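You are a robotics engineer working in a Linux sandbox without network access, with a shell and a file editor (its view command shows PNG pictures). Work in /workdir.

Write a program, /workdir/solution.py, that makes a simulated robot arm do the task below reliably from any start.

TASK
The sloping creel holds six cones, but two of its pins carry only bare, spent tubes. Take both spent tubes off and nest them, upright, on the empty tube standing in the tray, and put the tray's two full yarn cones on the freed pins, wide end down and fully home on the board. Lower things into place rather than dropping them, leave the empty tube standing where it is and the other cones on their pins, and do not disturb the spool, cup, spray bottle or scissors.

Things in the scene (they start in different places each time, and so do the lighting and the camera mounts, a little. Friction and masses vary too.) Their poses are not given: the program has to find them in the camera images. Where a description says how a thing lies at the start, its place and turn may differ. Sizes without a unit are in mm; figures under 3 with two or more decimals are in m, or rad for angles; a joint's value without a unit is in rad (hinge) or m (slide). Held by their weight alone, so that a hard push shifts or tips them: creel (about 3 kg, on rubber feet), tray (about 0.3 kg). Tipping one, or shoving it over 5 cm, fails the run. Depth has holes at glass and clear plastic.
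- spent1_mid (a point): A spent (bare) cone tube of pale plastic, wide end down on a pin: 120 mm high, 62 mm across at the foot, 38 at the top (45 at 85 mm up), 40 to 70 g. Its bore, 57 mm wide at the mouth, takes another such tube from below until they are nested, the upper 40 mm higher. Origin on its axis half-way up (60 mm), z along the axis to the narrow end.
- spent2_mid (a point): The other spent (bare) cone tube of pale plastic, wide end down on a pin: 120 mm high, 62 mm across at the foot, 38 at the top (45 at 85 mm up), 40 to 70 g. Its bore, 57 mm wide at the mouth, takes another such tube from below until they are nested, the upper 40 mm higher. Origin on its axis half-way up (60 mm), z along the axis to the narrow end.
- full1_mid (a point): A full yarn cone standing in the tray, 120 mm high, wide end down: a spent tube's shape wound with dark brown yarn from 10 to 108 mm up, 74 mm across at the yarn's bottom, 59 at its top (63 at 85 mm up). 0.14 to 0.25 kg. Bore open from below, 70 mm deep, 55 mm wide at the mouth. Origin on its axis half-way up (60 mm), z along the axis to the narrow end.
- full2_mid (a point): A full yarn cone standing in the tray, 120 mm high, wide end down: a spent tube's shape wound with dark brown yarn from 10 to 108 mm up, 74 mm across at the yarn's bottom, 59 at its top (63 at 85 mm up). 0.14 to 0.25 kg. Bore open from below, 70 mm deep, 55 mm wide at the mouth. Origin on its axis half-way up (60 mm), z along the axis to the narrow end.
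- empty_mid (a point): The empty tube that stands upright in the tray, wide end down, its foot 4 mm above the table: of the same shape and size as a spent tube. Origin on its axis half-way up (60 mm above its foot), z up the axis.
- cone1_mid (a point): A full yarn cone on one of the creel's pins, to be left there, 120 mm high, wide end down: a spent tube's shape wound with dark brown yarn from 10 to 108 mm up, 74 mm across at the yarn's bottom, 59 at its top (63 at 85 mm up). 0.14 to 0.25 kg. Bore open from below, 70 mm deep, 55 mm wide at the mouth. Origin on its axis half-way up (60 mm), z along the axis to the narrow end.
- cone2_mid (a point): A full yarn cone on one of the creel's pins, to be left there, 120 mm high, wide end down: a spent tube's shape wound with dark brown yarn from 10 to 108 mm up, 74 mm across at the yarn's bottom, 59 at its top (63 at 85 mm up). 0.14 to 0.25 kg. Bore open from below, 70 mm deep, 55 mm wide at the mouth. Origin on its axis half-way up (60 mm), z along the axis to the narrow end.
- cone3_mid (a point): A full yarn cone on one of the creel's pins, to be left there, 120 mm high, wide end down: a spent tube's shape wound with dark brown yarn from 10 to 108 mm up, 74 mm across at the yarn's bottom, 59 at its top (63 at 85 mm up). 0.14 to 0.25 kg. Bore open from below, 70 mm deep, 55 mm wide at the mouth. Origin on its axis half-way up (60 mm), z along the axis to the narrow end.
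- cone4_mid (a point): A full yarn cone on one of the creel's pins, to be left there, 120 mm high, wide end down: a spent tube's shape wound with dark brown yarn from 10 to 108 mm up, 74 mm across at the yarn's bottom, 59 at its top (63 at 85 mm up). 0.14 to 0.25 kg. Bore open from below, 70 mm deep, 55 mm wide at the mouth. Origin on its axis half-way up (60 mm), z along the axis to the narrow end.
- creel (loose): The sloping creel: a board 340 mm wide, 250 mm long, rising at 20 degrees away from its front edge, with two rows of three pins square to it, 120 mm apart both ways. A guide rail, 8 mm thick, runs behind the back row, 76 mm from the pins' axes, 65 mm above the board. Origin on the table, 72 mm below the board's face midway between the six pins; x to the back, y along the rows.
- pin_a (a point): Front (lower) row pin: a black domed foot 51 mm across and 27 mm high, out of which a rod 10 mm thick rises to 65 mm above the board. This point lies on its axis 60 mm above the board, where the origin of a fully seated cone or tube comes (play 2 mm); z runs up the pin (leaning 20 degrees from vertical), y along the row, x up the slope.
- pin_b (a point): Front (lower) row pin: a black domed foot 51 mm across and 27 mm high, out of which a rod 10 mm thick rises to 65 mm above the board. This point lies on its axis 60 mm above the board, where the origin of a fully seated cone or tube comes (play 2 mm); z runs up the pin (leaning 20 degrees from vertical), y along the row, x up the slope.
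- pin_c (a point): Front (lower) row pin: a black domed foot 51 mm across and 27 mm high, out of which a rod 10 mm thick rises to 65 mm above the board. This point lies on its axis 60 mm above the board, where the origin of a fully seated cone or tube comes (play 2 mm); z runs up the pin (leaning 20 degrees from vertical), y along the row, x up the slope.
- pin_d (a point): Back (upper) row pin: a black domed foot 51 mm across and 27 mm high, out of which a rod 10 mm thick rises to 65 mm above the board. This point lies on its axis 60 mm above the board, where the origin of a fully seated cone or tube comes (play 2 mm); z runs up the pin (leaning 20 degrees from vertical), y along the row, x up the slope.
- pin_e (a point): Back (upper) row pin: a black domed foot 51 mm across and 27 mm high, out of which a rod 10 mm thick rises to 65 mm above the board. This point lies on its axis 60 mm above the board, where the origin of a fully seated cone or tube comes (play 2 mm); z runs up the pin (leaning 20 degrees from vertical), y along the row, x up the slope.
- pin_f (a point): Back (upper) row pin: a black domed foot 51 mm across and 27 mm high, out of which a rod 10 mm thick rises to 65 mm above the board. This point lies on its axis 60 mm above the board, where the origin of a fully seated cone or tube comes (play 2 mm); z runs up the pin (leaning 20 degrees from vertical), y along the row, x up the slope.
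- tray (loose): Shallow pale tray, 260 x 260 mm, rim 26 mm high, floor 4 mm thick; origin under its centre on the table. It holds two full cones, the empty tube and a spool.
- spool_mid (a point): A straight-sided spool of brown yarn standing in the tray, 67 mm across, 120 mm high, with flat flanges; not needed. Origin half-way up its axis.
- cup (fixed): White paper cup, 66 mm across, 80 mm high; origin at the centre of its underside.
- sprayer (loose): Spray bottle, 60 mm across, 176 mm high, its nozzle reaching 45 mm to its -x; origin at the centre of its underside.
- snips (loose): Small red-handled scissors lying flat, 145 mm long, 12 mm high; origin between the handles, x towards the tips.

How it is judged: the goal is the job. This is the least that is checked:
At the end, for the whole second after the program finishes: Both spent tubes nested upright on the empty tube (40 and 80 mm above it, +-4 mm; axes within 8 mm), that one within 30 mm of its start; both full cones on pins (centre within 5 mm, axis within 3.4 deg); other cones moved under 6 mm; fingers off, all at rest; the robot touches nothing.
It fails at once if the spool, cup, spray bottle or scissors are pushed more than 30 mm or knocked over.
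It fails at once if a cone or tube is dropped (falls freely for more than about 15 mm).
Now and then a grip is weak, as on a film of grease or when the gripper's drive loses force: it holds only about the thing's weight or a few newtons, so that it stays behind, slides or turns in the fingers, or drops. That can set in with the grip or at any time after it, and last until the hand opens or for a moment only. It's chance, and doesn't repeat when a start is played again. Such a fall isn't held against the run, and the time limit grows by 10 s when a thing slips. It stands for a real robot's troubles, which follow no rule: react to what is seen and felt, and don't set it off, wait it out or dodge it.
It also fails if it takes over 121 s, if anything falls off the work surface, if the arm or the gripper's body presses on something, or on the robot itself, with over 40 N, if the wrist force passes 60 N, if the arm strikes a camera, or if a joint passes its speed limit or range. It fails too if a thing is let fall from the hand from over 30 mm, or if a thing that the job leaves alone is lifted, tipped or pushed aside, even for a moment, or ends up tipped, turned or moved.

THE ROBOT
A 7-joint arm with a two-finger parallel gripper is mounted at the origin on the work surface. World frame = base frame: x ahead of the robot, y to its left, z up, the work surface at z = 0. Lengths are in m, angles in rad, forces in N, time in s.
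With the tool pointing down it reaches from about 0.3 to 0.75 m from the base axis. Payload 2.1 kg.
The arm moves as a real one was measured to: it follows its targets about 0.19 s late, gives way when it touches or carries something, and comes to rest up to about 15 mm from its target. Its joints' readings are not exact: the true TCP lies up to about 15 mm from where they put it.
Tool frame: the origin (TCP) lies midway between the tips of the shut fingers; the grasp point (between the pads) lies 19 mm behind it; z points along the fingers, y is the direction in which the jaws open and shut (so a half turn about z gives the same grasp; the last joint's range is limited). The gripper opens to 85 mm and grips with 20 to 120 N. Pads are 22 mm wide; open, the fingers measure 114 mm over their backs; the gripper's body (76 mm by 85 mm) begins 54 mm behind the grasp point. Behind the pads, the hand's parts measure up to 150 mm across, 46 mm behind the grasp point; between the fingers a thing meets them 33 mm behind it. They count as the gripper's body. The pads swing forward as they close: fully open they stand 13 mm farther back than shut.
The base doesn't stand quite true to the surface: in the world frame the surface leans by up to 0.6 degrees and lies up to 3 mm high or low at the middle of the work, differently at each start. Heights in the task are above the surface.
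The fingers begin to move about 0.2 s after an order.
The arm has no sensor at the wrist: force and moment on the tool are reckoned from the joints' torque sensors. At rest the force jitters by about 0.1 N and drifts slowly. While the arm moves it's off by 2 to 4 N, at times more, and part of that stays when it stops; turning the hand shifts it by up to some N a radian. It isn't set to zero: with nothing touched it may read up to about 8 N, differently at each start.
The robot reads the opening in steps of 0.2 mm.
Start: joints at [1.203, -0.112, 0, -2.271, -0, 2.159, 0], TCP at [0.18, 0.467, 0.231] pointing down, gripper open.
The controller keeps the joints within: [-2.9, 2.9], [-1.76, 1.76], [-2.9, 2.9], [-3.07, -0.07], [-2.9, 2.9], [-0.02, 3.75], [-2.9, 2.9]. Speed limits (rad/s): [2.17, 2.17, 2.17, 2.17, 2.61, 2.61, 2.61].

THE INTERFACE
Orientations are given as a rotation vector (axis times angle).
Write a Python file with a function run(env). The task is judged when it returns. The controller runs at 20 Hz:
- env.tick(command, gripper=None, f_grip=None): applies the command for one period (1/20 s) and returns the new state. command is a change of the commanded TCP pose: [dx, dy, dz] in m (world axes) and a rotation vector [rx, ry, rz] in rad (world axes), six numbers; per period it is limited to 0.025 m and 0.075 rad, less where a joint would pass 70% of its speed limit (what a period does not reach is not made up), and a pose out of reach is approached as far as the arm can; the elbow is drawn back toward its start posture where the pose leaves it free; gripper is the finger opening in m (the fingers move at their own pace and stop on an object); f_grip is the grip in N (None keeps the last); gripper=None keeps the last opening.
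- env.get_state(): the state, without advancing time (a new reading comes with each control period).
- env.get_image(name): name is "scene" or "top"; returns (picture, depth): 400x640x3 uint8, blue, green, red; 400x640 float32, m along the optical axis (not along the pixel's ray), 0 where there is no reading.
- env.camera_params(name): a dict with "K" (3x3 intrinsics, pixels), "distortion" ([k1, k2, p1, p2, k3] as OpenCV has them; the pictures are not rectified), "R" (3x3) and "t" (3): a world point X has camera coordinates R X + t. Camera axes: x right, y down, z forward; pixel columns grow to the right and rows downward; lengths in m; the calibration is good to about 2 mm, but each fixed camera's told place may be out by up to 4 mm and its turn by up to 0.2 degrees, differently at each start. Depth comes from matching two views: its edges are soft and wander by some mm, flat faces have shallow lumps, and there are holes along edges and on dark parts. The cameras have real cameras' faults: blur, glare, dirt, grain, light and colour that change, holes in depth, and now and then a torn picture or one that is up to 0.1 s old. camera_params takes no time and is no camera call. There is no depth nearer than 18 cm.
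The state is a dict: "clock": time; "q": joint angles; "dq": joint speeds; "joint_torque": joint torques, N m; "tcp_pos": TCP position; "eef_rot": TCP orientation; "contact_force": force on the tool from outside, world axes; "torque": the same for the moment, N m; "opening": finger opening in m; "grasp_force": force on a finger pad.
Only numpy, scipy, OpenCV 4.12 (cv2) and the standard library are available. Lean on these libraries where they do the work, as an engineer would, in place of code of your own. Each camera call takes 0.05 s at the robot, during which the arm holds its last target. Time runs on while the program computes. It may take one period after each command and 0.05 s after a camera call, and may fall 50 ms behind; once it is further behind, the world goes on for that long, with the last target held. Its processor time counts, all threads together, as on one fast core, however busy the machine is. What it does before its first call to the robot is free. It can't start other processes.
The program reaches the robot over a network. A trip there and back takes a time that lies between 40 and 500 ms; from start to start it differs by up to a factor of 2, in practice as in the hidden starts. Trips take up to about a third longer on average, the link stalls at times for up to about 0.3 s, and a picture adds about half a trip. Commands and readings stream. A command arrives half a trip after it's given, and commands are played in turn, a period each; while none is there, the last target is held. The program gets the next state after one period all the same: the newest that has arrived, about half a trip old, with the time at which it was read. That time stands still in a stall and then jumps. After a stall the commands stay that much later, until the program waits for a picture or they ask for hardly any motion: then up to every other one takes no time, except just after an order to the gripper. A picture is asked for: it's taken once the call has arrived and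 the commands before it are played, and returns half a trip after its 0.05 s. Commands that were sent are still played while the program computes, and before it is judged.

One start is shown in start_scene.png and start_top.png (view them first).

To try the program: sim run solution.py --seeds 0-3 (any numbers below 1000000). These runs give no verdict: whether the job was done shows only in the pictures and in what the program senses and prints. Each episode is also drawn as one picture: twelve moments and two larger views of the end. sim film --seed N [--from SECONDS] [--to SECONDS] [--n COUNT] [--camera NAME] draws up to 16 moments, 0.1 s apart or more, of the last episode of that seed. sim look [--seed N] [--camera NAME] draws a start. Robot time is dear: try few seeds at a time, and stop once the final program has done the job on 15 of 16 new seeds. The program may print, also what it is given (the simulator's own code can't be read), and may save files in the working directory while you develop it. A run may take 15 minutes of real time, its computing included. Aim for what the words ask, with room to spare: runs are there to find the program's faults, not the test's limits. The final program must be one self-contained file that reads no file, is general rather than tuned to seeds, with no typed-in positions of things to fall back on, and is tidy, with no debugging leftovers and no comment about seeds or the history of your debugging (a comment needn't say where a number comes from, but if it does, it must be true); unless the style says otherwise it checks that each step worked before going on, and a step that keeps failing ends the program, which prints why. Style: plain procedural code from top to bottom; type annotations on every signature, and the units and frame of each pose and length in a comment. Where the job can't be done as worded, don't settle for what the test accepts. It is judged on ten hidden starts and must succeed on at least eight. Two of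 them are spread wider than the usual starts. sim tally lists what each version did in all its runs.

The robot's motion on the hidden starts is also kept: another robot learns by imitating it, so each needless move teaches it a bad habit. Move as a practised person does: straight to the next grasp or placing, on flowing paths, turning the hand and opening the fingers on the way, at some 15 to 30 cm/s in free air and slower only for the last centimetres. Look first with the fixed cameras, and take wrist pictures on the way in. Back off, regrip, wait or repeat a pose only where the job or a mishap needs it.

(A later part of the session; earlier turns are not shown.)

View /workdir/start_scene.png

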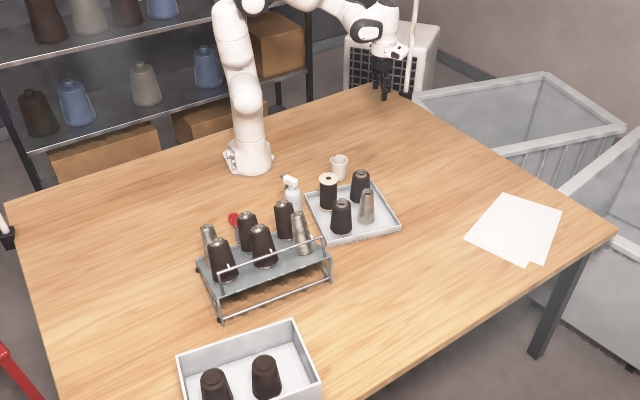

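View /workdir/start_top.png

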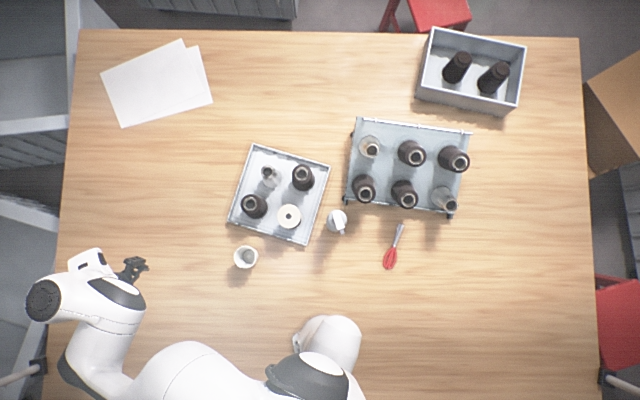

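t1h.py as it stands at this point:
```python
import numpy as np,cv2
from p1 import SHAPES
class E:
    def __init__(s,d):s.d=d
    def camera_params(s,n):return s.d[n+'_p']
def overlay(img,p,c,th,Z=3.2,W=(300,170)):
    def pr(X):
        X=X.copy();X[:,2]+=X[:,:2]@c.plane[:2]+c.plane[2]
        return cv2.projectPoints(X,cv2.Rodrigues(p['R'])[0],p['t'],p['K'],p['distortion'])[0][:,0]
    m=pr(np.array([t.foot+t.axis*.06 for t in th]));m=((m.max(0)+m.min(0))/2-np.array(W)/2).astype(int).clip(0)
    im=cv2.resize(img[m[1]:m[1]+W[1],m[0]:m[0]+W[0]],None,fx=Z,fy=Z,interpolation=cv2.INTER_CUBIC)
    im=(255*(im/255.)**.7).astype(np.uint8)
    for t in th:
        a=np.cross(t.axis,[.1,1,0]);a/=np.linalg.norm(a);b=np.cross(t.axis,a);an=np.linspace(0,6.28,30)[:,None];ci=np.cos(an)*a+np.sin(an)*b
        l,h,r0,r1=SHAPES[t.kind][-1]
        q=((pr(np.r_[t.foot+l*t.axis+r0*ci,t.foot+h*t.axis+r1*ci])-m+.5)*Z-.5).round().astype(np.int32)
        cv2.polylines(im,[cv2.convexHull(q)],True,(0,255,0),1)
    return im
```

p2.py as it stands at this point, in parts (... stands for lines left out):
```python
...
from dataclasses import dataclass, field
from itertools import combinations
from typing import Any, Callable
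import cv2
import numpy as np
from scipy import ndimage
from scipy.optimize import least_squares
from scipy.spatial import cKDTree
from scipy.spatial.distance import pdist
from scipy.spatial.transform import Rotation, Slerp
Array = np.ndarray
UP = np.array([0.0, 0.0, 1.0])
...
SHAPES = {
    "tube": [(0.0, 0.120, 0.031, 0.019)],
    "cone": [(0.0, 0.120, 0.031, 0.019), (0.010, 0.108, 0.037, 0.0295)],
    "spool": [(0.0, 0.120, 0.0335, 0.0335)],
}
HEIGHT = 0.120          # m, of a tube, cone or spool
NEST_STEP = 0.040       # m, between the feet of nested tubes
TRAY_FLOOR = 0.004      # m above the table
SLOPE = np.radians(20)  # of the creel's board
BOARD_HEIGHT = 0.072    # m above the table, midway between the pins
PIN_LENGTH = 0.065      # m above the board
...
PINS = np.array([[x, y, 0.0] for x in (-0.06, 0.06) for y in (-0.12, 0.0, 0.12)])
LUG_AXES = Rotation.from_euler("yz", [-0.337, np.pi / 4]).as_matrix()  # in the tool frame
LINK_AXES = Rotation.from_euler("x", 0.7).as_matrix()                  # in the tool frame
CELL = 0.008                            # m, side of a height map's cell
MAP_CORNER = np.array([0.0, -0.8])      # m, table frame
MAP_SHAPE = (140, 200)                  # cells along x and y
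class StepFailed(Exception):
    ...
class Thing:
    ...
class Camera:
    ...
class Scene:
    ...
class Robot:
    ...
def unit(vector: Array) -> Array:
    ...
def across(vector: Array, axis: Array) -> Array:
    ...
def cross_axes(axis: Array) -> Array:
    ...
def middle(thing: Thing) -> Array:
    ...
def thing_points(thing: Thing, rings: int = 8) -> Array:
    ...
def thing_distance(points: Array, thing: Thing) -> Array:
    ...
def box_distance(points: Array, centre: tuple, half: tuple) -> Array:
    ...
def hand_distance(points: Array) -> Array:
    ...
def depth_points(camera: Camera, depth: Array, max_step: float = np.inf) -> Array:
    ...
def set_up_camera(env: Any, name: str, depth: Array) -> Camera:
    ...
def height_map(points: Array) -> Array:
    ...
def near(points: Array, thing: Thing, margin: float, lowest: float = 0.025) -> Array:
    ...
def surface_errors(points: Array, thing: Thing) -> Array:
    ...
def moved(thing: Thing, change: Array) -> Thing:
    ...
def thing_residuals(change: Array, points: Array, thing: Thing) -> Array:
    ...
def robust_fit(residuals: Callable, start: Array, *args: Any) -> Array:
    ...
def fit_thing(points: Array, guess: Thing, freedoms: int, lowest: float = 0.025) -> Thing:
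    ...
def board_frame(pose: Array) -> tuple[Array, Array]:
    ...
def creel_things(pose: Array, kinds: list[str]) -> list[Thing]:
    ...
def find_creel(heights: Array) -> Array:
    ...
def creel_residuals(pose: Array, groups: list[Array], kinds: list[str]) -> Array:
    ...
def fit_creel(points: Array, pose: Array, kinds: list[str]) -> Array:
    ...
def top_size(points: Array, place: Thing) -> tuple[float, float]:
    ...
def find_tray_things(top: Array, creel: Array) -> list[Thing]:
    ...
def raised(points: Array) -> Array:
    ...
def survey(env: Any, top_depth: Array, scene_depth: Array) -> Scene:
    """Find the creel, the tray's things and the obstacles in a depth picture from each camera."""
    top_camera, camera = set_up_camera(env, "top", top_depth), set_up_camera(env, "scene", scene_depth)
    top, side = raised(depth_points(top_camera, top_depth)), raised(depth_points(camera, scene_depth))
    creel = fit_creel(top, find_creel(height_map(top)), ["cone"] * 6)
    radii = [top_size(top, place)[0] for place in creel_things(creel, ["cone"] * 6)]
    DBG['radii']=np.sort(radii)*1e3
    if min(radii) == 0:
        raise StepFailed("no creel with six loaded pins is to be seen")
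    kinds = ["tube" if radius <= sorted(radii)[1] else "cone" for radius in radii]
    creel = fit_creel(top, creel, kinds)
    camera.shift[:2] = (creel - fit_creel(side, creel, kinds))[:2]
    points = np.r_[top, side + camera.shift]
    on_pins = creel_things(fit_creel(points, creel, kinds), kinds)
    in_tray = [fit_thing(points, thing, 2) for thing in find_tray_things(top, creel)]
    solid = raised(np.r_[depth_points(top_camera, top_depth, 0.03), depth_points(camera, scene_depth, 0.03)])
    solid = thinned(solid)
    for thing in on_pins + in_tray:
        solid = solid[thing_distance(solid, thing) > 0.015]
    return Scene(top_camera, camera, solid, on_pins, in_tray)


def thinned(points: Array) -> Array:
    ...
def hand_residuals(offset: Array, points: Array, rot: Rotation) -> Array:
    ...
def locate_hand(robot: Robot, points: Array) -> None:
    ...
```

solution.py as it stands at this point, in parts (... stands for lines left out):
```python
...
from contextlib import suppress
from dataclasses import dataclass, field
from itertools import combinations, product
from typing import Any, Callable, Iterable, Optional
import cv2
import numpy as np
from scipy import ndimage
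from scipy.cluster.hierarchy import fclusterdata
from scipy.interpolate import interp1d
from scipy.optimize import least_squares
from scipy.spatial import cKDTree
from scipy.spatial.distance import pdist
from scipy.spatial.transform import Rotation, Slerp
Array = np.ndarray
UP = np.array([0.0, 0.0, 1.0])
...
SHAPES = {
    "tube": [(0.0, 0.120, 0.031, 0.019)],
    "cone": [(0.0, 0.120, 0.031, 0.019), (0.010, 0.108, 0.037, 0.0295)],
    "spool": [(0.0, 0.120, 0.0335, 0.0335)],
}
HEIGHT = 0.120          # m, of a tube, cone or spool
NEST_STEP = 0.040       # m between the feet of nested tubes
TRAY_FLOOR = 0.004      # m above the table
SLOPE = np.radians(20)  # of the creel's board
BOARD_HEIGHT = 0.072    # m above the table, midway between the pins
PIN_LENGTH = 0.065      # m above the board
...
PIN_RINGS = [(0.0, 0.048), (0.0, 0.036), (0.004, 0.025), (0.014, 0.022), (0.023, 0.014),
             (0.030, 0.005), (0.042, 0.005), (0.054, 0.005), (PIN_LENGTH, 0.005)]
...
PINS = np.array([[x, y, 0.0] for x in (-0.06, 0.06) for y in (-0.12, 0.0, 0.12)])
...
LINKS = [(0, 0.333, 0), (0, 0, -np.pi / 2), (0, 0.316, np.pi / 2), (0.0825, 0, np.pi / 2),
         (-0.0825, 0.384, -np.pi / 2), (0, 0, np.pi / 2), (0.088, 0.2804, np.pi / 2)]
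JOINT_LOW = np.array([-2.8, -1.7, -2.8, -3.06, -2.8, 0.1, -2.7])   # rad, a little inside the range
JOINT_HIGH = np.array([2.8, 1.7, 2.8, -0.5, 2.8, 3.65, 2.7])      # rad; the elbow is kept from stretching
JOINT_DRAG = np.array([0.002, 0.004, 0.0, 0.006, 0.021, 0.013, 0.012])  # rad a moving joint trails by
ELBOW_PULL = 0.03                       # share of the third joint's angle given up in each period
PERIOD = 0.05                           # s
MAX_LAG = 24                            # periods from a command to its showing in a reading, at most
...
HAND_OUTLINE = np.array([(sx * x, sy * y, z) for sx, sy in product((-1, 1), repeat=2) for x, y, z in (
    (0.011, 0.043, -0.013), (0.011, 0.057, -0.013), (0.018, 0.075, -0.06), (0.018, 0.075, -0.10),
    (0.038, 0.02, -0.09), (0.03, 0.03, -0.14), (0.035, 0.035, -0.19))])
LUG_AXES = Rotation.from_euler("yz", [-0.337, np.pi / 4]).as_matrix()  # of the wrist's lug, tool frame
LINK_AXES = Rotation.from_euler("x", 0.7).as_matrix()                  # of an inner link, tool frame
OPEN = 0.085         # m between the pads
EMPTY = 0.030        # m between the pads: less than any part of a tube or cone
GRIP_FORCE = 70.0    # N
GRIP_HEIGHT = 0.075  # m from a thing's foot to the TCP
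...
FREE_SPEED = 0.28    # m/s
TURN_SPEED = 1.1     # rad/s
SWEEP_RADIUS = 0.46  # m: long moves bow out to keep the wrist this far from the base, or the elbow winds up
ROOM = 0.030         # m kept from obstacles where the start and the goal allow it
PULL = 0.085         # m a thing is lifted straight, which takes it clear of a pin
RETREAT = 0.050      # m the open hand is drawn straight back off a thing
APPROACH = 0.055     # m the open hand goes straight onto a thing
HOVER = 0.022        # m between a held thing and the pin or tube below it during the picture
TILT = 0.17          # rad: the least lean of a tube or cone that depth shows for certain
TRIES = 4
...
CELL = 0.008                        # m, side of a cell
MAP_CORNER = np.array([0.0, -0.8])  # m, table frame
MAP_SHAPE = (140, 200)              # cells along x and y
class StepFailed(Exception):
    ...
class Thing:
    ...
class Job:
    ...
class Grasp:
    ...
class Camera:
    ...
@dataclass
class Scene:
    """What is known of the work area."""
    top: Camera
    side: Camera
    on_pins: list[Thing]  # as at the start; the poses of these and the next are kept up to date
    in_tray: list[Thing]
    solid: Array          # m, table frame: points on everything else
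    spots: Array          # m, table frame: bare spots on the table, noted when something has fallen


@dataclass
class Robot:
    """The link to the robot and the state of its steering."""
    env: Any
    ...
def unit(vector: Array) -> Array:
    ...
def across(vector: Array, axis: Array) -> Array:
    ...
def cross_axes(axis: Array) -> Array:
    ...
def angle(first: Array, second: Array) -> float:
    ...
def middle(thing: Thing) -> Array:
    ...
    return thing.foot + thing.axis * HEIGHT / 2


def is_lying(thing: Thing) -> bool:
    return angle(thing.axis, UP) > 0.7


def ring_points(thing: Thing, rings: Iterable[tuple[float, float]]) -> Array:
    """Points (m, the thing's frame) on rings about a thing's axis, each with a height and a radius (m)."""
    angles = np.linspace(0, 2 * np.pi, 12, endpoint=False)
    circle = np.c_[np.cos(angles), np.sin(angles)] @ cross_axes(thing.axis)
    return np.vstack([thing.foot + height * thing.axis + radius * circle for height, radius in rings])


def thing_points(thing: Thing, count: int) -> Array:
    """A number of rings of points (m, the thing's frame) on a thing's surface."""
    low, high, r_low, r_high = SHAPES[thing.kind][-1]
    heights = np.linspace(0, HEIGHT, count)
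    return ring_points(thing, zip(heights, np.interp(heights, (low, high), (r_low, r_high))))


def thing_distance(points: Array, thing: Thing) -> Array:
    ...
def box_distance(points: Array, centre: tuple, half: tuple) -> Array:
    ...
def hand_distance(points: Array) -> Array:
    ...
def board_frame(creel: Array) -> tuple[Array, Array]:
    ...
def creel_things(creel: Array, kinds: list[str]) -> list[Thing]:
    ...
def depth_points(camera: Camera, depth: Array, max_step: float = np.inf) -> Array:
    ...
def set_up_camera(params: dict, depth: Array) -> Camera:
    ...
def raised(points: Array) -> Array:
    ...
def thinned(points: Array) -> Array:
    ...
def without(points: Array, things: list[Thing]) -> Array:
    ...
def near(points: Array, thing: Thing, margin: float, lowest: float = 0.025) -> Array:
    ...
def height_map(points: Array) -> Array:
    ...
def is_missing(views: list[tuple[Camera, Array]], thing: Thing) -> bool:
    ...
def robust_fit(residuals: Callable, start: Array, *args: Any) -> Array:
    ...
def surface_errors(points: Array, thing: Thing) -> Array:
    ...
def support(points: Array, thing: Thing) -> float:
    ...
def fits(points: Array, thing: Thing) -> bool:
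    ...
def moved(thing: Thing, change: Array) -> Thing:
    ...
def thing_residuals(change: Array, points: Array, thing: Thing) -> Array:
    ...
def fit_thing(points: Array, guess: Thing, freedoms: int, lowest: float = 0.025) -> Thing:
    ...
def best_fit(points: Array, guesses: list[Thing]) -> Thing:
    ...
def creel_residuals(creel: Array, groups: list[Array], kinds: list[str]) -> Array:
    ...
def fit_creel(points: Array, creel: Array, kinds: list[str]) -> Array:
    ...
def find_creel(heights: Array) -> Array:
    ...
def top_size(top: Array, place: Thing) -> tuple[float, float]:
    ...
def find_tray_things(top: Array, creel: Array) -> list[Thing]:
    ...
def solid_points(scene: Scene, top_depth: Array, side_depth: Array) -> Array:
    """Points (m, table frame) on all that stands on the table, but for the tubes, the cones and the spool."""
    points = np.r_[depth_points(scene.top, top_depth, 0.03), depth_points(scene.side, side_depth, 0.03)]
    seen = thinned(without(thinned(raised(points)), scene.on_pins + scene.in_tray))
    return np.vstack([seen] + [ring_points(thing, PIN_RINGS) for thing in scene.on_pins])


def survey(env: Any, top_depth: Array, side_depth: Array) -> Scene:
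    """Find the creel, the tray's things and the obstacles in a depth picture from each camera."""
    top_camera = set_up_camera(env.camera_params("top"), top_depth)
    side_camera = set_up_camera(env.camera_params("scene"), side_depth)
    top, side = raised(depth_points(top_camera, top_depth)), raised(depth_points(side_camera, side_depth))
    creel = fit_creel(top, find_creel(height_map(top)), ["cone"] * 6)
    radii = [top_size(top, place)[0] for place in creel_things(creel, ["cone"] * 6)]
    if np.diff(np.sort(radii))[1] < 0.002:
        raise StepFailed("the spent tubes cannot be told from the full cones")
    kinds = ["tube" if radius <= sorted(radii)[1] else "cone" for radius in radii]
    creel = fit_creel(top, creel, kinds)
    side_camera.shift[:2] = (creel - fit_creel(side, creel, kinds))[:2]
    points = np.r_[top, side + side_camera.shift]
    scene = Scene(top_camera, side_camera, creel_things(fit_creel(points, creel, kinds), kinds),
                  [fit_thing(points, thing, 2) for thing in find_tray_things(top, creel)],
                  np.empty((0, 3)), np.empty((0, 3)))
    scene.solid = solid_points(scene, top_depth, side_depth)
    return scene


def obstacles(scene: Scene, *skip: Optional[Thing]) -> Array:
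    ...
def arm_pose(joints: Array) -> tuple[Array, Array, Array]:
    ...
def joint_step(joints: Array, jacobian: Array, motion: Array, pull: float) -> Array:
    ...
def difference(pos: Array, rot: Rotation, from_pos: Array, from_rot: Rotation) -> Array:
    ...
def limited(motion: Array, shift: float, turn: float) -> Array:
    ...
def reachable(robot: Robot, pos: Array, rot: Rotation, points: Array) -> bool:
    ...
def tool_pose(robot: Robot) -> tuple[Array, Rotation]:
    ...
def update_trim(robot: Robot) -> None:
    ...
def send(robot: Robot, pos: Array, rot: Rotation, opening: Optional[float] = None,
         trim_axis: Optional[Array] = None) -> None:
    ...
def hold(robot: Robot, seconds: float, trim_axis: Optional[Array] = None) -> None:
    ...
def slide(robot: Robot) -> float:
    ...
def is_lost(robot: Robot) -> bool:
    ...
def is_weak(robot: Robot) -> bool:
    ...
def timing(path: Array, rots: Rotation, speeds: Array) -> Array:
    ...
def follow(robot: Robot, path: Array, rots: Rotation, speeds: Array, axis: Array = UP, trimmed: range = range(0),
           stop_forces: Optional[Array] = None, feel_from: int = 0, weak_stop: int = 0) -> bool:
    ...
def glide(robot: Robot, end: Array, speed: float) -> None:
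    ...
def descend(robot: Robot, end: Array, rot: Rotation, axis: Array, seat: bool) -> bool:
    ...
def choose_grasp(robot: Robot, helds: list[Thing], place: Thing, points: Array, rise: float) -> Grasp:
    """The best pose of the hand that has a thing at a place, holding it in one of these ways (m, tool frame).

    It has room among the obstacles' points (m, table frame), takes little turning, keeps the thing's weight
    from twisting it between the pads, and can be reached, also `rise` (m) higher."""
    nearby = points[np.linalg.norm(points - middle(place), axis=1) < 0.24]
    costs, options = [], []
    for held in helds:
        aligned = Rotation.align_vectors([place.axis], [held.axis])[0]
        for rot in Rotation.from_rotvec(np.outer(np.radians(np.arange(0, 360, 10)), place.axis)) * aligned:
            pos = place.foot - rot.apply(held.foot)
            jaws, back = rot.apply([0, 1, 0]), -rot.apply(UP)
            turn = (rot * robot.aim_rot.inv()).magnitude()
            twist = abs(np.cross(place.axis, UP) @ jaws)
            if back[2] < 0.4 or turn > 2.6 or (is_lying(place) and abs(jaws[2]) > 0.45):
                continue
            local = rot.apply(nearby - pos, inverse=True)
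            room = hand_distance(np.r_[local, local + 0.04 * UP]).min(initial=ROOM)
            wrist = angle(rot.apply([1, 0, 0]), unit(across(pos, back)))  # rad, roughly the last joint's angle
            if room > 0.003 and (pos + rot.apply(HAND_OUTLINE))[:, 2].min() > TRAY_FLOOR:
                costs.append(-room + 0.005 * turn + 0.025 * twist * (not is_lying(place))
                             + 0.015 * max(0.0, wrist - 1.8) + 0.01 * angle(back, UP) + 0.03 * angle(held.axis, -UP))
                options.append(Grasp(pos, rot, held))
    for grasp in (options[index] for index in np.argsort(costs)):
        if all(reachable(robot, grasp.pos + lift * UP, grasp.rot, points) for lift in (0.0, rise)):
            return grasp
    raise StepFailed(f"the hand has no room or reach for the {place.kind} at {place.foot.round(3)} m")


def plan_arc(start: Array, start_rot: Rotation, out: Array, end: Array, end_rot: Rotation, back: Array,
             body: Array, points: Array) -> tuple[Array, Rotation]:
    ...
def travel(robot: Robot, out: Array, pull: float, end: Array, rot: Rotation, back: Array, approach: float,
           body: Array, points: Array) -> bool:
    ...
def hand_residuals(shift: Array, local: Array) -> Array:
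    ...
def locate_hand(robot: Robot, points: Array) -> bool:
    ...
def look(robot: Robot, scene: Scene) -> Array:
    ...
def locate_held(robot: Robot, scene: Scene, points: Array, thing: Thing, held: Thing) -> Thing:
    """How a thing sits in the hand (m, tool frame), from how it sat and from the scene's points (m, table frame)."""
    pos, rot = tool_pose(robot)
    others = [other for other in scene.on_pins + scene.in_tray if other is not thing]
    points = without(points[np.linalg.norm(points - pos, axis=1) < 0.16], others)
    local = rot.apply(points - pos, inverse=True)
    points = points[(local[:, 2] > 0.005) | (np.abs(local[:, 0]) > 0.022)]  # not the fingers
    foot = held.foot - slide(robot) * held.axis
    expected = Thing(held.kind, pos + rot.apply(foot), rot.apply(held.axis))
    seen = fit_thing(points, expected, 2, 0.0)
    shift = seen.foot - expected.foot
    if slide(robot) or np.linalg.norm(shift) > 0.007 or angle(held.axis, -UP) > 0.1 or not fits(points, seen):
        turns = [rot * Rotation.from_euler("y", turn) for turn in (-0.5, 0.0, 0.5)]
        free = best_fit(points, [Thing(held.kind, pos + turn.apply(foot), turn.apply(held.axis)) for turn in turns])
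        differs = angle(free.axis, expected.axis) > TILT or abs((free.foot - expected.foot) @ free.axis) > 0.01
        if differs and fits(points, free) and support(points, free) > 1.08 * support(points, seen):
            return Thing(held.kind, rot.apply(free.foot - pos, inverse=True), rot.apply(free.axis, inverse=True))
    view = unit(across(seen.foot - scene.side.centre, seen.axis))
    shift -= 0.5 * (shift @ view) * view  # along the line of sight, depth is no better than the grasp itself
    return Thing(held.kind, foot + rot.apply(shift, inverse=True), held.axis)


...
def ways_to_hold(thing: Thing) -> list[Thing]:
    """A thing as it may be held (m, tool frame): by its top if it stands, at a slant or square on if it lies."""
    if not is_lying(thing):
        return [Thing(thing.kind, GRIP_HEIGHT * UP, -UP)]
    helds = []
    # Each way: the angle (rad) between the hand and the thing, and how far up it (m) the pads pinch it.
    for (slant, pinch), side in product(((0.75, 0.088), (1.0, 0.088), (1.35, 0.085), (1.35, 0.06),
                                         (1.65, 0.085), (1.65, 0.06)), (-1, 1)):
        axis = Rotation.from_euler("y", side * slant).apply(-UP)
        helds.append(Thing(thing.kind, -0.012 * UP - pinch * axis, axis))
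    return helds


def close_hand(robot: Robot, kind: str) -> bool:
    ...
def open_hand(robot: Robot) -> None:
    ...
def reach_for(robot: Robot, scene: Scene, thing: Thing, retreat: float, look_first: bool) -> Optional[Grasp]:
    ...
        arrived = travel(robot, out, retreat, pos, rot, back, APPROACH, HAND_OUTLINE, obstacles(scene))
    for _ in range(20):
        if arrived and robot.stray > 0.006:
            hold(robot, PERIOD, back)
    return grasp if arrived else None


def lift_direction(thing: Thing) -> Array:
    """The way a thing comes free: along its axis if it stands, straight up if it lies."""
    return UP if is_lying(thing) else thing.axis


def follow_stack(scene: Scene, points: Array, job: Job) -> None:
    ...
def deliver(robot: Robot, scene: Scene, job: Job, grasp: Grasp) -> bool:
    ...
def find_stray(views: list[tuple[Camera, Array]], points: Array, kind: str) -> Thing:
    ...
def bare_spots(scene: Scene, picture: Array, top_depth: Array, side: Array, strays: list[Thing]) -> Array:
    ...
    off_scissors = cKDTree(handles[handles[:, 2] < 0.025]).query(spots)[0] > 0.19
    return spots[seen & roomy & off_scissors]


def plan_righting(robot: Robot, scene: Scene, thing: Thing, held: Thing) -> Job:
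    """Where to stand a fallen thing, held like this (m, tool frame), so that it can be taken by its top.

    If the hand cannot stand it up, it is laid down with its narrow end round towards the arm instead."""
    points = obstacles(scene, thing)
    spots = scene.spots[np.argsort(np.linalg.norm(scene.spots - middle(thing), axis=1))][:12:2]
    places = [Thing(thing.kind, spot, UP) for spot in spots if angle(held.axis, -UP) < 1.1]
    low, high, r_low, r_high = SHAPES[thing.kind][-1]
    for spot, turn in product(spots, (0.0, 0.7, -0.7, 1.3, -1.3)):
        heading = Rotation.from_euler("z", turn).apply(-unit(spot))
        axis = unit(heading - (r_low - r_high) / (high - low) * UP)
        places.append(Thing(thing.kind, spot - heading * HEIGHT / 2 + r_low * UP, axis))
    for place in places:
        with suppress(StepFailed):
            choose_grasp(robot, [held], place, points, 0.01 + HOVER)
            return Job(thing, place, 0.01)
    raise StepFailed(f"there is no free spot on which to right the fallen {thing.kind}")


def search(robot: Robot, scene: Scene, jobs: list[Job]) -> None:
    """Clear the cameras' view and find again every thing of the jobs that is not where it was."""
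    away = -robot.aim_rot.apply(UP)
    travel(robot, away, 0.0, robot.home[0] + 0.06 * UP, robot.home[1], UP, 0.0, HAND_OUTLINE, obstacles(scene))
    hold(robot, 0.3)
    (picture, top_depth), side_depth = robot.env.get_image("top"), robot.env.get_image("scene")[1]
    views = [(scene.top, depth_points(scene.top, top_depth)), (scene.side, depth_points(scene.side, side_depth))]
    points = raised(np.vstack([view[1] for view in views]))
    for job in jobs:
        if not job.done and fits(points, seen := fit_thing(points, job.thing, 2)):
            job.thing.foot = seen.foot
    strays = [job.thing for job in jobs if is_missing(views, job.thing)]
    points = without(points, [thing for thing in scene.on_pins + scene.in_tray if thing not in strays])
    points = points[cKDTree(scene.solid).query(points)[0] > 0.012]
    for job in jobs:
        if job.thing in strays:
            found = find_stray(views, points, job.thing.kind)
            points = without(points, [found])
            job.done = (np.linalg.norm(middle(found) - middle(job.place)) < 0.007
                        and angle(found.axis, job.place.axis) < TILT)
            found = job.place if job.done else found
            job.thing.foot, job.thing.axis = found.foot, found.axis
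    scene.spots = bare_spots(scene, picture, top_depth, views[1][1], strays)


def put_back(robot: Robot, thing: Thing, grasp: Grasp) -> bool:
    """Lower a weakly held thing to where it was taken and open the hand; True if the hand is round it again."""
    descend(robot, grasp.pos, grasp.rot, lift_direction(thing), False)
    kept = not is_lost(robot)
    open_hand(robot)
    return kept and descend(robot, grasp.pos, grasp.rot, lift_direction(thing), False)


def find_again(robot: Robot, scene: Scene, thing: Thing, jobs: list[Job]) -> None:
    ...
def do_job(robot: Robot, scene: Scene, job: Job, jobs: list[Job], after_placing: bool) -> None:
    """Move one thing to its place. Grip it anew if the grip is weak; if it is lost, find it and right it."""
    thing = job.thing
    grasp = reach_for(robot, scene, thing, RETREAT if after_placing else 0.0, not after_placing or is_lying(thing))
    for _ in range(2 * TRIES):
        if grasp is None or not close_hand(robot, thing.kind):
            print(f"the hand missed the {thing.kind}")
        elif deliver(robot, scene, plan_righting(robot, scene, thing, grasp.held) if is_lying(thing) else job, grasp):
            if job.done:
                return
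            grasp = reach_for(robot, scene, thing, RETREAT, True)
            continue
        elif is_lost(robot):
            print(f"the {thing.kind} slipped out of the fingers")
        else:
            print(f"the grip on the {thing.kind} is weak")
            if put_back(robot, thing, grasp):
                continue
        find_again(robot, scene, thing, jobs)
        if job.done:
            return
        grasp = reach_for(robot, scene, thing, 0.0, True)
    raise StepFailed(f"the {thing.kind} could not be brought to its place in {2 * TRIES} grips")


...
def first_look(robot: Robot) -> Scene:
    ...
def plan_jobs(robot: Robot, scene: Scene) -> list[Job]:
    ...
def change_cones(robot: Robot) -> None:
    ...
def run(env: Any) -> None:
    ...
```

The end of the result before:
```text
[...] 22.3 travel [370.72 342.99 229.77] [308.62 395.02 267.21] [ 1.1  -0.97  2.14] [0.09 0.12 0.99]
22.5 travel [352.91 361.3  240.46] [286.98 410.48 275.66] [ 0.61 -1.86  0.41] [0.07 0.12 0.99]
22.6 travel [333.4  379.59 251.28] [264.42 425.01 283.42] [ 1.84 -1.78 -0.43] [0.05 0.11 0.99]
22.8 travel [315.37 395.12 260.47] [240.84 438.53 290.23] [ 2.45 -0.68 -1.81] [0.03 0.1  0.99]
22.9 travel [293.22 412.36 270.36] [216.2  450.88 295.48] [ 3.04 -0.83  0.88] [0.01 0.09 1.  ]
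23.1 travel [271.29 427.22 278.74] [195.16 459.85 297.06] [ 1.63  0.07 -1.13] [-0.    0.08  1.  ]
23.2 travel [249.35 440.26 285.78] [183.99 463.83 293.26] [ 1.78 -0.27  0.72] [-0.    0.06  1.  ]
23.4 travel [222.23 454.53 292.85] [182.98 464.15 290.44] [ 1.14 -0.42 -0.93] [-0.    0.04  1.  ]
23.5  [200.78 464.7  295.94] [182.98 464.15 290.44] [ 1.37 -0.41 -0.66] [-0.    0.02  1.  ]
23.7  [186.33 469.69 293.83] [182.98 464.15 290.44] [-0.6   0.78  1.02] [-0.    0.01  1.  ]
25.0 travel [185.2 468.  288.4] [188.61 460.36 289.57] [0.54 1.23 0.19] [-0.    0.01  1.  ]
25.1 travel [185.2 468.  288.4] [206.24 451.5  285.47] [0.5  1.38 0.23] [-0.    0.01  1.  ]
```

```bash
cd /workdir; python3 - <<'E'
exec(open('ed.py').read())
rep("return ring_points(thing, zip(heights, np.interp(heights, (low, high), (r_low, r_high))))","return ring_points(thing, [*zip(heights, np.interp(heights, (low, high), (r_low, r_high))), (HEIGHT, 0.012)])")
rep('"""A number of rings of points (m, the thing\'s frame) on a thing\'s surface."""','"""Points (m, the thing\'s frame) on a thing: a number of rings up its side, and one on its top."""')
rep("room = hand_distance(np.r_[local, local + 0.04 * UP]).min(initial=ROOM)","room = hand_distance(np.r_[local, local + 0.035 * UP, local + 0.07 * UP]).min(initial=ROOM)")
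rep("if room > 0.003 and","if room > 0.005 and")
rep('''    solid: Array          # m, table frame: points on everything else
''','''    pins: Array           # m, table frame: points on the pins
    solid: Array          # m, table frame: points on the pins and on everything else
''')
rep('''    scene = Scene(top_camera, side_camera, creel_things(fit_creel(points, creel, kinds), kinds),
                  [fit_thing(points, thing, 2) for thing in find_tray_things(top, creel)],
                  np.empty((0, 3)), np.empty((0, 3)))
''','''    on_pins = creel_things(fit_creel(points, creel, kinds), kinds)
    in_tray = [fit_thing(points, thing, 2) for thing in find_tray_things(top, creel)]
    pins = np.vstack([ring_points(thing, PIN_RINGS) for thing in on_pins])
    scene = Scene(top_camera, side_camera, on_pins, in_tray, pins, solid=pins, spots=np.empty((0, 3)))
''')
rep('''    seen = thinned(without(thinned(raised(points)), scene.on_pins + scene.in_tray))
    return np.vstack([seen] + [ring_points(thing, PIN_RINGS) for thing in scene.on_pins])''','''    return np.r_[thinned(without(thinned(raised(points)), scene.on_pins + scene.in_tray)), scene.pins]''')
rep('''    for job in jobs:
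        if not job.done and fits(points, seen := fit_thing(points, job.thing, 2)):
            job.thing.foot = seen.foot
    strays = [job.thing for job in jobs if is_missing(views, job.thing)]
''','''    strays = [job.thing for job in jobs if is_missing(views, job.thing)]
    for thing in scene.on_pins + scene.in_tray:  # the fall may have jolted the tray
        covered = any(job.done and job.under is thing for job in jobs)
        if thing not in strays and not covered and angle(thing.axis, UP) < TILT:
            thing.foot = fit_thing(points, thing, 2).foot
''')
rep('''    scene.spots = bare_spots(''','''        if job.under is not None and not job.done:
            job.place.foot = np.r_[job.under.foot[:2], job.place.foot[2]] if job.under not in strays else job.place.foot
    scene.solid = solid_points(scene, top_depth, side_depth)
    scene.spots = bare_spots(''')
rep('''        if job.under is not None and not job.done:
            job.place.foot = np.r_[job.under.foot[:2], job.place.foot[2]] if job.under not in strays else job.place.foot
''','')
rep('''    if not is_lying(thing):
        return [Thing(thing.kind, GRIP_HEIGHT * UP, -UP)]
    helds = []
''','''    helds = [Thing(thing.kind, GRIP_HEIGHT * UP, -UP)]
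    if not is_lying(thing):
        return helds
''')
rep("by its top if it stands, at a slant or square on if it lies.","by its top or, if it lies, at a slant or square on.")
rep("it is laid down with its narrow end round towards the arm instead.","it is laid down side-on to the arm, where a slanting grip can reach it.")
rep("product(spots, (0.0, 0.7, -0.7, 1.3, -1.3))","product(spots, (1.2, -1.2))")
rep('''        elif deliver(robot, scene, plan_righting(robot, scene, thing, grasp.held) if is_lying(thing) else job, grasp):''','''        elif deliver(robot, scene, plan_righting(robot, scene, thing, grasp.held) if is_slanted(grasp.held) else job,
                     grasp):''')
rep('''def ring_points(''','''def is_slanted(held: Thing) -> bool:
    """Whether a held thing (tool frame) is out of line with the fingers."""
    return angle(held.axis, -UP) > TILT / 2


def ring_points(''')
rep("or angle(held.axis, -UP) > 0.1 or","or is_slanted(held) or")
rep('''def lift_direction(thing: Thing) -> Array:''','''def lift_direction(thing: Thing) -> Array:''')
rep('''    descend(robot, grasp.pos, grasp.rot, lift_direction(thing), False)
    kept = not is_lost(robot)''','''    descend(robot, grasp.pos, grasp.rot, lift_direction(thing), False)
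    kept = not is_lost(robot)''')
s=s.replace("range(2 * TRIES)","range(GRIPS)").replace("{2 * TRIES}","{GRIPS}")
rep("TRIES = 4\n","TRIES = 4            # at a picture or a seating\nGRIPS = 7            # on one thing, those for righting it included\n")
save()
E
cat solution.py tail.py > dev.py; for c in "1 .5 1" "2 .4 6" "2 .5 7" "1 .6 4"; do set -- $c; (cat dev.py droptail.py; echo "DROP_N=$1;DROP_F=$2") > devdrop$3.py; sim run devdrop$3.py --seeds $3 > oo$3.txt & done; wait; cat oo?.txt
```

```text
seed 1: ran (65.17 s, 2.06 s of it while the program computed)
  peaks (forces smoothed over 0.04 s; joint_speed as a share of its limit): {'wrist_N': 18.56, 'joint_speed': 0.7}
  printed:
      8.2 grip tube True err [-4.1  2.9 -1.2] w 44.5 f 71 yaw 74
      10.2 FORCED DROP
    the tube slipped out of the fingers
      15.5 stray [780.5 147.7  28.5] [-56.1  -8.8  -4.9]
      24.0 grip tube True err [ 2.8  2.6 -7.8] w 41.7 f 69 yaw 5
      24.0 righting [324.2 504.9   0. ] [ 0.  0. 57.] held [-48.    0.  -30.8]
      28.0 held [72.   1.8 46.6] [-48.    0.  -30.8] was [74.   0.  43.4] off [ -5.4   6.  -14.5] w 41.7
      30.1 seat False err [ 7.9 -6.5 11. ] over 24.8
      35.5 grip tube True err [-2.8 -8.3 -6.2] w 42.6 f 73 yaw 1
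      38.5 held [-4.6 -1.7 81.5] [ -0.  -0. -57.] was [ 0.   0.  81.5] off [-7.4  9.7 -0.2] w 42.6
      40.9 seat False err [-4.6 -0.9  1.3] over 12.8
      45.0 grip cone True err [1.6 4.7 5.7] w 60.0 f 77 yaw 51
      49.3 held [ 5.1  1.2 69.3] [ -0.  -0. -57.] was [ 0.   0.  69.3] off [-5.8 11.3 -0.2] w 59.5
      51.8 seat False err [ 0.8  2.6 -0.8] over 13.2
      55.9 grip tube True err [-2.2  2.3 -4.8] w 42.6 f 71 yaw 64
      60.1 held [-1.5 -2.9 79.8] [ -0.  -0. -57.] was [ 0.   0.  79.8] off [-8.9  7.1  1.3] w 42.6
      61.4 seat False err [ 11.4   2.8 -78.7] over -32.0
    the tube was not felt to go home
      63.6 held [-32.8 -15.5 110.9] [ 11.2  11.3 -54.7] was [-1.5 -2.9 79.8] off [-8.9  8.6  1.2] w 42.5
    Stopped: the tube to nest on no longer stands in its place.
    data/r1799226390796.pkl
seed 1 drawn, picture: /workdir/pics/film_46_1.png
1 run
seed 4: ran (16.81 s, 1.37 s of it while the program computed)
  peaks (forces smoothed over 0.04 s; joint_speed as a share of its limit): {'wrist_N': 5.73, 'joint_speed': 0.31}
  printed:
      6.0 grip tube True err [ 3.9  0.6 -2.1] w 44.5 f 71 yaw 50
      7.7 FORCED DROP
    the tube slipped out of the fingers
      14.0 stray [ 564.  -178.5   61.3] [-50.9 -16.6 -19.7]
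    Stopped: the hand has no room or reach for the tube at [ 0.6 -0.2  0.1] m.
    data/r1799226256735.pkl
seed 4 drawn, picture: /workdir/pics/film_44_4.png
1 run
seed 6: ran (81.13 s, 2.62 s of it while the program computed)
  peaks (forces smoothed over 0.04 s; joint_speed as a share of its limit): {'wrist_N': 10.74, 'joint_speed': 0.7}
  printed:
      6.7 grip tube True err [-1.2  1.1 -1.4] w 44.0 f 71 yaw 87
      10.1 held [ 4.3 -0.3 76.4] [ -0.  -0. -57.] was [ 0.   0.  76.4] off [-1.3  2.5  0.4] w 44.0
      12.4 seat False err [-1.2  0.7  0.1] over 8.5
      16.3 grip cone True err [2.3 1.3 3. ] w 59.5 f 75 yaw 60
      17.6 FORCED DROP
    the cone slipped out of the fingers
      23.7 stray [548.6 -96.2  34.9] [-46.4  33.1  -1.2]
      31.1 grip cone True err [ 4.2 -0.8 -2.3] w 62.9 f 76 yaw -34
      31.1 righting [ 250.2 -368.3   37. ] [-56.5  -5.7  -4.3] held [-56.8   0.    4.5]
      34.8 held [ 59.6   5.1 -17. ] [-56.8   0.    4.5] was [ 59.8   0.  -14.5] off [0.3 1.9 0.3] w 62.8
      36.0 seat False err [ 2.1 -0.4 -6.1] over 4.4
      41.3 grip cone True err [ 0.2 -1.7  5.5] w 59.2 f 74 yaw -3
      41.3 righting [ 190.5 -374.3    0. ] [ 0.  0. 57.] held [-38.9   0.  -41.7]
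      44.6 held [ 62.7 -12.5  44.4] [-38.9   0.  -41.7] was [60.  -0.  46.9] off [ 1.8 -1.3 -7. ] w 59.1
      46.2 seat False err [ 0.9 -1.7 -3.2] over 13.3
      51.3 grip cone True err [-1.5 -0.5 -4.3] w 58.7 f 74 yaw -0
      55.5 held [ 0.2 -1.  79.3] [ -0.  -0. -57.] was [ 0.   0.  79.3] off [-5.2  3.3 -2.1] w 58.3
      57.8 seat False err [ 2.6 -0.2  2. ] over 12.7
      61.5 grip tube True err [ 0.5  3.7 -2.9] w 43.2 f 71 yaw 87
      64.9 held [ 3.1 -1.4 77.9] [ -0.  -0. -57.] was [ 0.   0.  77.9] off [ 2.7  3.5 -2.3] w 43.2
      67.5 seat False err [ 0.2  1.4 -0.3] over 14.3
      71.8 grip cone True err [0.7 3.3 0.2] w 59.1 f 75 yaw 40
      74.9 held [ 3.1 -0.9 74.9] [ -0.  -0. -57.] was [ 0.   0.  74.9] off [-3.9  4.4 -4.4] w 58.7
      77.3 seat False err [ 2.3 -0.4  2.4] over 13.9
    Done: both spent tubes are nested and both full cones are on their pins.
    data/r1799226424014.pkl
seed 6 drawn, picture: /workdir/pics/film_45_6.png
1 run
seed 7: ran (86.77 s, 2.78 s of it while the program computed)
  peaks (forces smoothed over 0.04 s; joint_speed as a share of its limit): {'wrist_N': 9.57, 'joint_speed': 0.63}
  printed:
      7.9 grip tube True err [-2.   3.  -1.7] w 44.0 f 71 yaw 83
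      11.8 held [ 0.7 -1.3 76.8] [ -0.  -0. -57.] was [ 0.   0.  76.8] off [-5.8  2.7  2.2] w 44.0
      13.9 seat False err [ 1.6  1.1 -2.4] over 7.1
      17.5 grip cone True err [2.  0.  1.4] w 60.3 f 78 yaw 60
      19.5 FORCED DROP
    the cone slipped out of the fingers
      26.4 stray [496.8 105.2  38.2] [-50.7 -25.6  -4.7]
      33.5 grip cone True err [ 2.5  3.8 -2.6] w 63.9 f 75 yaw 25
      33.5 righting [ 511.6 -357.8   37. ] [-49.9 -27.2  -4.3] held [-55.6   0.  -12.5]
      37.4 held [58.7 -0.   3.1] [-55.6   0.  -12.5] was [58.5  0.   3.8] off [-5.6  2.9  2.8] w 63.4
      38.9 seat False err [ 2.1 -2.2  0.1] over 8.8
      43.9 grip cone True err [ 1.8 -2.3  2.4] w 59.7 f 75 yaw 21
      43.9 righting [ 458.9 -386.5    0. ] [ 0.  0. 57.] held [-38.9   0.  -41.7]
      47.2 held [70.1 -0.6 73.5] [-33.4  -1.4 -46.1] was [60. -0. 50.] off [-1.3 10.5 -5.9] w 59.5
      48.7 seat True err [12.4 -2.3 12. ] over 30.0
    the cone was not felt to go home
      50.4 held [52.3 -4.  52.4] [-36.    2.2 -44.1] was [70.1 -0.6 73.5] off [ 1.2  5.1 -6.1] w 59.5
      52.3 seat False err [ 0.7 -0.8  2.1] over 8.8
      57.4 grip cone True err [-0.8 -2.   2.2] w 60.1 f 75 yaw 20
      60.4 held [ 3.8 -0.4 72.8] [ -0.  -0. -57.] was [ 0.   0.  72.8] off [-6.3  3.6  1.5] w 59.4
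      62.6 seat False err [-0.7  0.9 -0.7] over 12.0
      66.6 grip tube True err [ 2.   2.5 -2.1] w 44.2 f 71 yaw 54
      70.3 held [-6.9 -1.7 77.2] [ -0.  -0. -57.] was [ 0.   0.  77.2] off [-4.4  4.5  1.4] w 44.2
      72.6 seat False err [ 1.6  1.  -0.8] over 8.9
      76.4 grip cone True err [0.8 0.5 2.7] w 60.3 f 75 yaw 50
      80.3 held [ 4.6 -1.4 72.3] [ -0.  -0. -57.] was [ 0.   0.  72.3] off [-5.4  4.6  1.1] w 60.1
      82.7 seat False err [0.5 2.  2.3] over 15.8
    Done: both spent tubes are nested and both full cones are on their pins.
    data/r1799226445276.pkl
seed 7 drawn, picture: /workdir/pics/film_43_7.png
1 run
```

```bash
cd /workdir; python3 - <<'E'
import pickle,cv2,numpy as np,solution as S,pl
from t1h import *
np.set_printoptions(precision=2,suppress=True,linewidth=220)
f='data/r1799226390796.pkl';d=pickle.load(open(f,'rb'));L=d['log'];sh=d['shots'];sc=S.survey(E(d),sh[0]['depth'],sh[1]['depth'])
i0=[i for i,l in enumerate(L) if l['clock']>51][0];pl.plot(f,'z.png',i0)
for l in L[i0+130::3]:print(round(l['clock'],1),l['ph'],l['lag'],((l['tcp_pos'])*1e3).round(),(l['aim']*1e3).round(),((l['cmd']-l['aim'])*1e3).round(),(l['trim'][:3]*1e3).round(),l['q'],l['contact_force'].round())
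u=[t for t in sc.in_tray if t.kind=='tube'][0];print(u)
cv2.imwrite('z2.png',np.hstack([overlay(s['img'],d['scene_p'],sc.side,[S.Thing('tube',u.foot-sc.side.shift+z*S.UP,S.UP) for z in(0,.04)],6,(80,130)) for s in sh[-4:]]))
E
```

View /workdir/z2.png

```text
57.6 travel 11 [ 521. -162.  334.] [524. -23. 359.] [-5. -2. -2.] [-1.  1. -0.] [-0.47 -0.19  0.18 -2.13 -0.02  2.12 -1.45] [ 0. -3.  1.]
57.8 travel 11 [ 517. -119.  340.] [527.  19. 359.] [-4. -3. -0.] [-1.  1. -0.] [-0.43 -0.22  0.23 -2.13 -0.05  2.07 -1.35] [-1. -3. -2.]
57.9 travel 11 [513. -76. 344.] [530.  61. 358.] [-2. -4.  1.] [-1.  1. -0.] [-0.39 -0.22  0.28 -2.12 -0.07  2.   -1.25] [ 0. -2. -1.]
58.1 travel 10 [510. -33. 350.] [533. 103. 355.] [-1. -4.  1.] [-1.  1. -0.] [-0.35 -0.22  0.33 -2.09 -0.09  1.94 -1.16] [-1. -3. -0.]
58.2 travel 10 [509.  11. 355.] [537. 144. 351.] [-1. -5.  1.] [-0.  0. -0.] [-0.3  -0.2   0.37 -2.04 -0.11  1.87 -1.06] [ 1. -1. -0.]
58.4 travel 10 [510.  49. 357.] [541. 185. 344.] [-1. -5.  1.] [-0.  0. -0.] [-0.25 -0.16  0.41 -1.98 -0.13  1.82 -0.97] [ 1. -2. -1.]
58.5 travel 10 [514.  88. 356.] [545. 226. 334.] [-0. -5.  1.] [-0.  0. -0.] [-0.19 -0.09  0.44 -1.91 -0.15  1.77 -0.88] [-1. -2. -0.]
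58.7 travel 10 [517. 126. 353.] [549. 265. 320.] [ 0. -5.  1.] [-0.  0. -0.] [-0.13 -0.02  0.45 -1.84 -0.17  1.72 -0.8 ] [ 1. -2. -1.]
58.8 travel 10 [521. 165. 347.] [553. 295. 302.] [ 1. -5.  1.] [-0.  0. -0.] [-0.06  0.07  0.46 -1.75 -0.2   1.67 -0.72] [ 1. -2. -1.]
59.0 travel 10 [525. 205. 340.] [555. 312. 284.] [ 5. -3.  1.] [-0.  0. -0.] [ 0.02  0.16  0.46 -1.65 -0.22  1.62 -0.64] [-1. -2. -0.]
59.1 travel 10 [528. 240. 331.] [555. 316. 271.] [ 4. -2. -2.] [-0.  0. -0.] [ 0.1   0.26  0.46 -1.55 -0.24  1.58 -0.58] [-0. -2. -2.]
59.3 travel 10 [534. 280. 314.] [555. 317. 266.] [ 2.  1. -3.] [-0.  0. -0.] [ 0.19  0.37  0.44 -1.43 -0.26  1.54 -0.52] [-0. -0. -0.]
59.4 look 10 [541. 304. 295.] [555. 317. 266.] [ 0.  4. -3.] [-0.  0. -0.] [ 0.25  0.45  0.41 -1.36 -0.26  1.53 -0.49] [ 2. -3.  0.]
59.6 look 10 [544. 316. 271.] [555. 317. 266.] [-1.  5. -2.] [-0.  0. -0.] [ 0.3   0.51  0.37 -1.32 -0.26  1.54 -0.48] [-0.  1. -2.]
60.3 descend 10 [547. 323. 260.] [550. 321. 263.] [ 5.  2. -1.] [-6.  5. -0.] [ 0.36  0.53  0.3  -1.3  -0.24  1.55 -0.48] [-1. -3. -1.]
60.4 descend 10 [547. 323. 260.] [555. 320. 258.] [ 5.  1. -0.] [-6.  4. -0.] [ 0.36  0.53  0.3  -1.3  -0.23  1.55 -0.48] [-1. -3. -1.]
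60.6 descend 10 [547. 322. 260.] [559. 319. 252.] [ 4.  1. -0.] [-6.  4. -0.] [ 0.36  0.53  0.29 -1.3  -0.23  1.55 -0.48] [-1. -3. -2.]
60.8 descend 10 [553. 329. 259.] [559. 319. 245.] [ 4.  2. -0.] [-6.  4. -0.] [ 0.37  0.53  0.28 -1.31 -0.21  1.58 -0.48] [-1. -1. -2.]
60.9 descend 10 [568. 339. 253.] [559. 319. 237.] [4. 2. 0.] [-6.  4. -0.] [ 0.36  0.49  0.26 -1.4  -0.16  1.74 -0.48] [-0. -1. -2.]
61.1 descend 10 [575. 336. 249.] [559. 319. 225.] [ 4.  2. -1.] [-6.  4. -0.] [ 0.33  0.42  0.24 -1.52 -0.11  1.88 -0.48] [ 1. -2. -2.]
61.2 descend 10 [570. 328. 244.] [559. 319. 210.] [ 2.  1. -2.] [-5.  5. -0.] [ 0.33  0.38  0.23 -1.6  -0.09  1.94 -0.48] [ 0. -2. -2.]
61.4 descend 10 [568. 328. 241.] [559. 319. 195.] [-0. -2. -3.] [-2.  8. -0.] [ 0.33  0.36  0.22 -1.63 -0.09  1.97 -0.48] [ 0. -3.  6.]
61.5  10 [568. 328. 240.] [559. 319. 195.] [-1. -3. -3.] [-1.  9. -0.] [ 0.34  0.35  0.22 -1.64 -0.08  1.98 -0.48] [-1. -2. 12.]
61.6  10 [569. 331. 238.] [559. 319. 195.] [-3. -5. -3.] [ 0. 11. -0.] [ 0.35  0.35  0.2  -1.66 -0.08  2.01 -0.48] [-0.  1. 19.]
61.8  11 [566. 329. 228.] [559. 319. 195.] [-4. -7. -2.] [ 2. 13. -0.] [ 0.36  0.34  0.19 -1.7  -0.07  2.05 -0.48] [ 2. -1. 11.]
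62.0  11 [560. 323. 205.] [559. 319. 195.] [-4. -8. -2.] [ 2. 13. -0.] [ 0.37  0.35  0.18 -1.75 -0.07  2.09 -0.48] [ 0. -1. -0.]
62.1 glide 11 [560. 322. 198.] [559. 319. 201.] [-5. -9. -0.] [ 1. 13. -0.] [ 0.37  0.35  0.17 -1.76 -0.07  2.11 -0.48] [ 2. -0.  4.]
62.2 glide 11 [560. 321. 198.] [559. 319. 221.] [-5. -8.  3.] [ 1. 12. -0.] [ 0.38  0.35  0.16 -1.76 -0.06  2.11 -0.48] [ 2. -0.  3.]
62.4 glide 11 [560. 321. 198.] [559. 319. 243.] [-5. -6.  4.] [ 1. 10. -0.] [ 0.38  0.35  0.15 -1.76 -0.06  2.11 -0.48] [ 1. -0.  2.]
62.5 glide 11 [558. 319. 198.] [559. 319. 259.] [-4. -6.  4.] [ 1. 10. -0.] [ 0.39  0.35  0.14 -1.76 -0.06  2.09 -0.49] [ 1. -2.  0.]
62.7 glide 11 [553. 316. 205.] [559. 319. 264.] [-5. -5.  4.] [ 1.  9. -0.] [ 0.4   0.34  0.14 -1.74 -0.06  2.04 -0.49] [ 1. -4. -3.]
62.9 look 11 [551. 316. 227.] [559. 319. 264.] [-5. -5.  4.] [ 1.  9. -0.] [ 0.41  0.34  0.13 -1.68 -0.06  1.96 -0.5 ] [-0. -2. -2.]
63.0 look 11 [550. 318. 252.] [559. 319. 264.] [-5. -5.  4.] [ 1.  9. -0.] [ 0.42  0.34  0.12 -1.62 -0.06  1.88 -0.5 ] [ 1. -3. -1.]
Thing(kind='tube', foot=array([0.55, 0.33, 0.  ]), axis=array([0., 0., 1.]))
```

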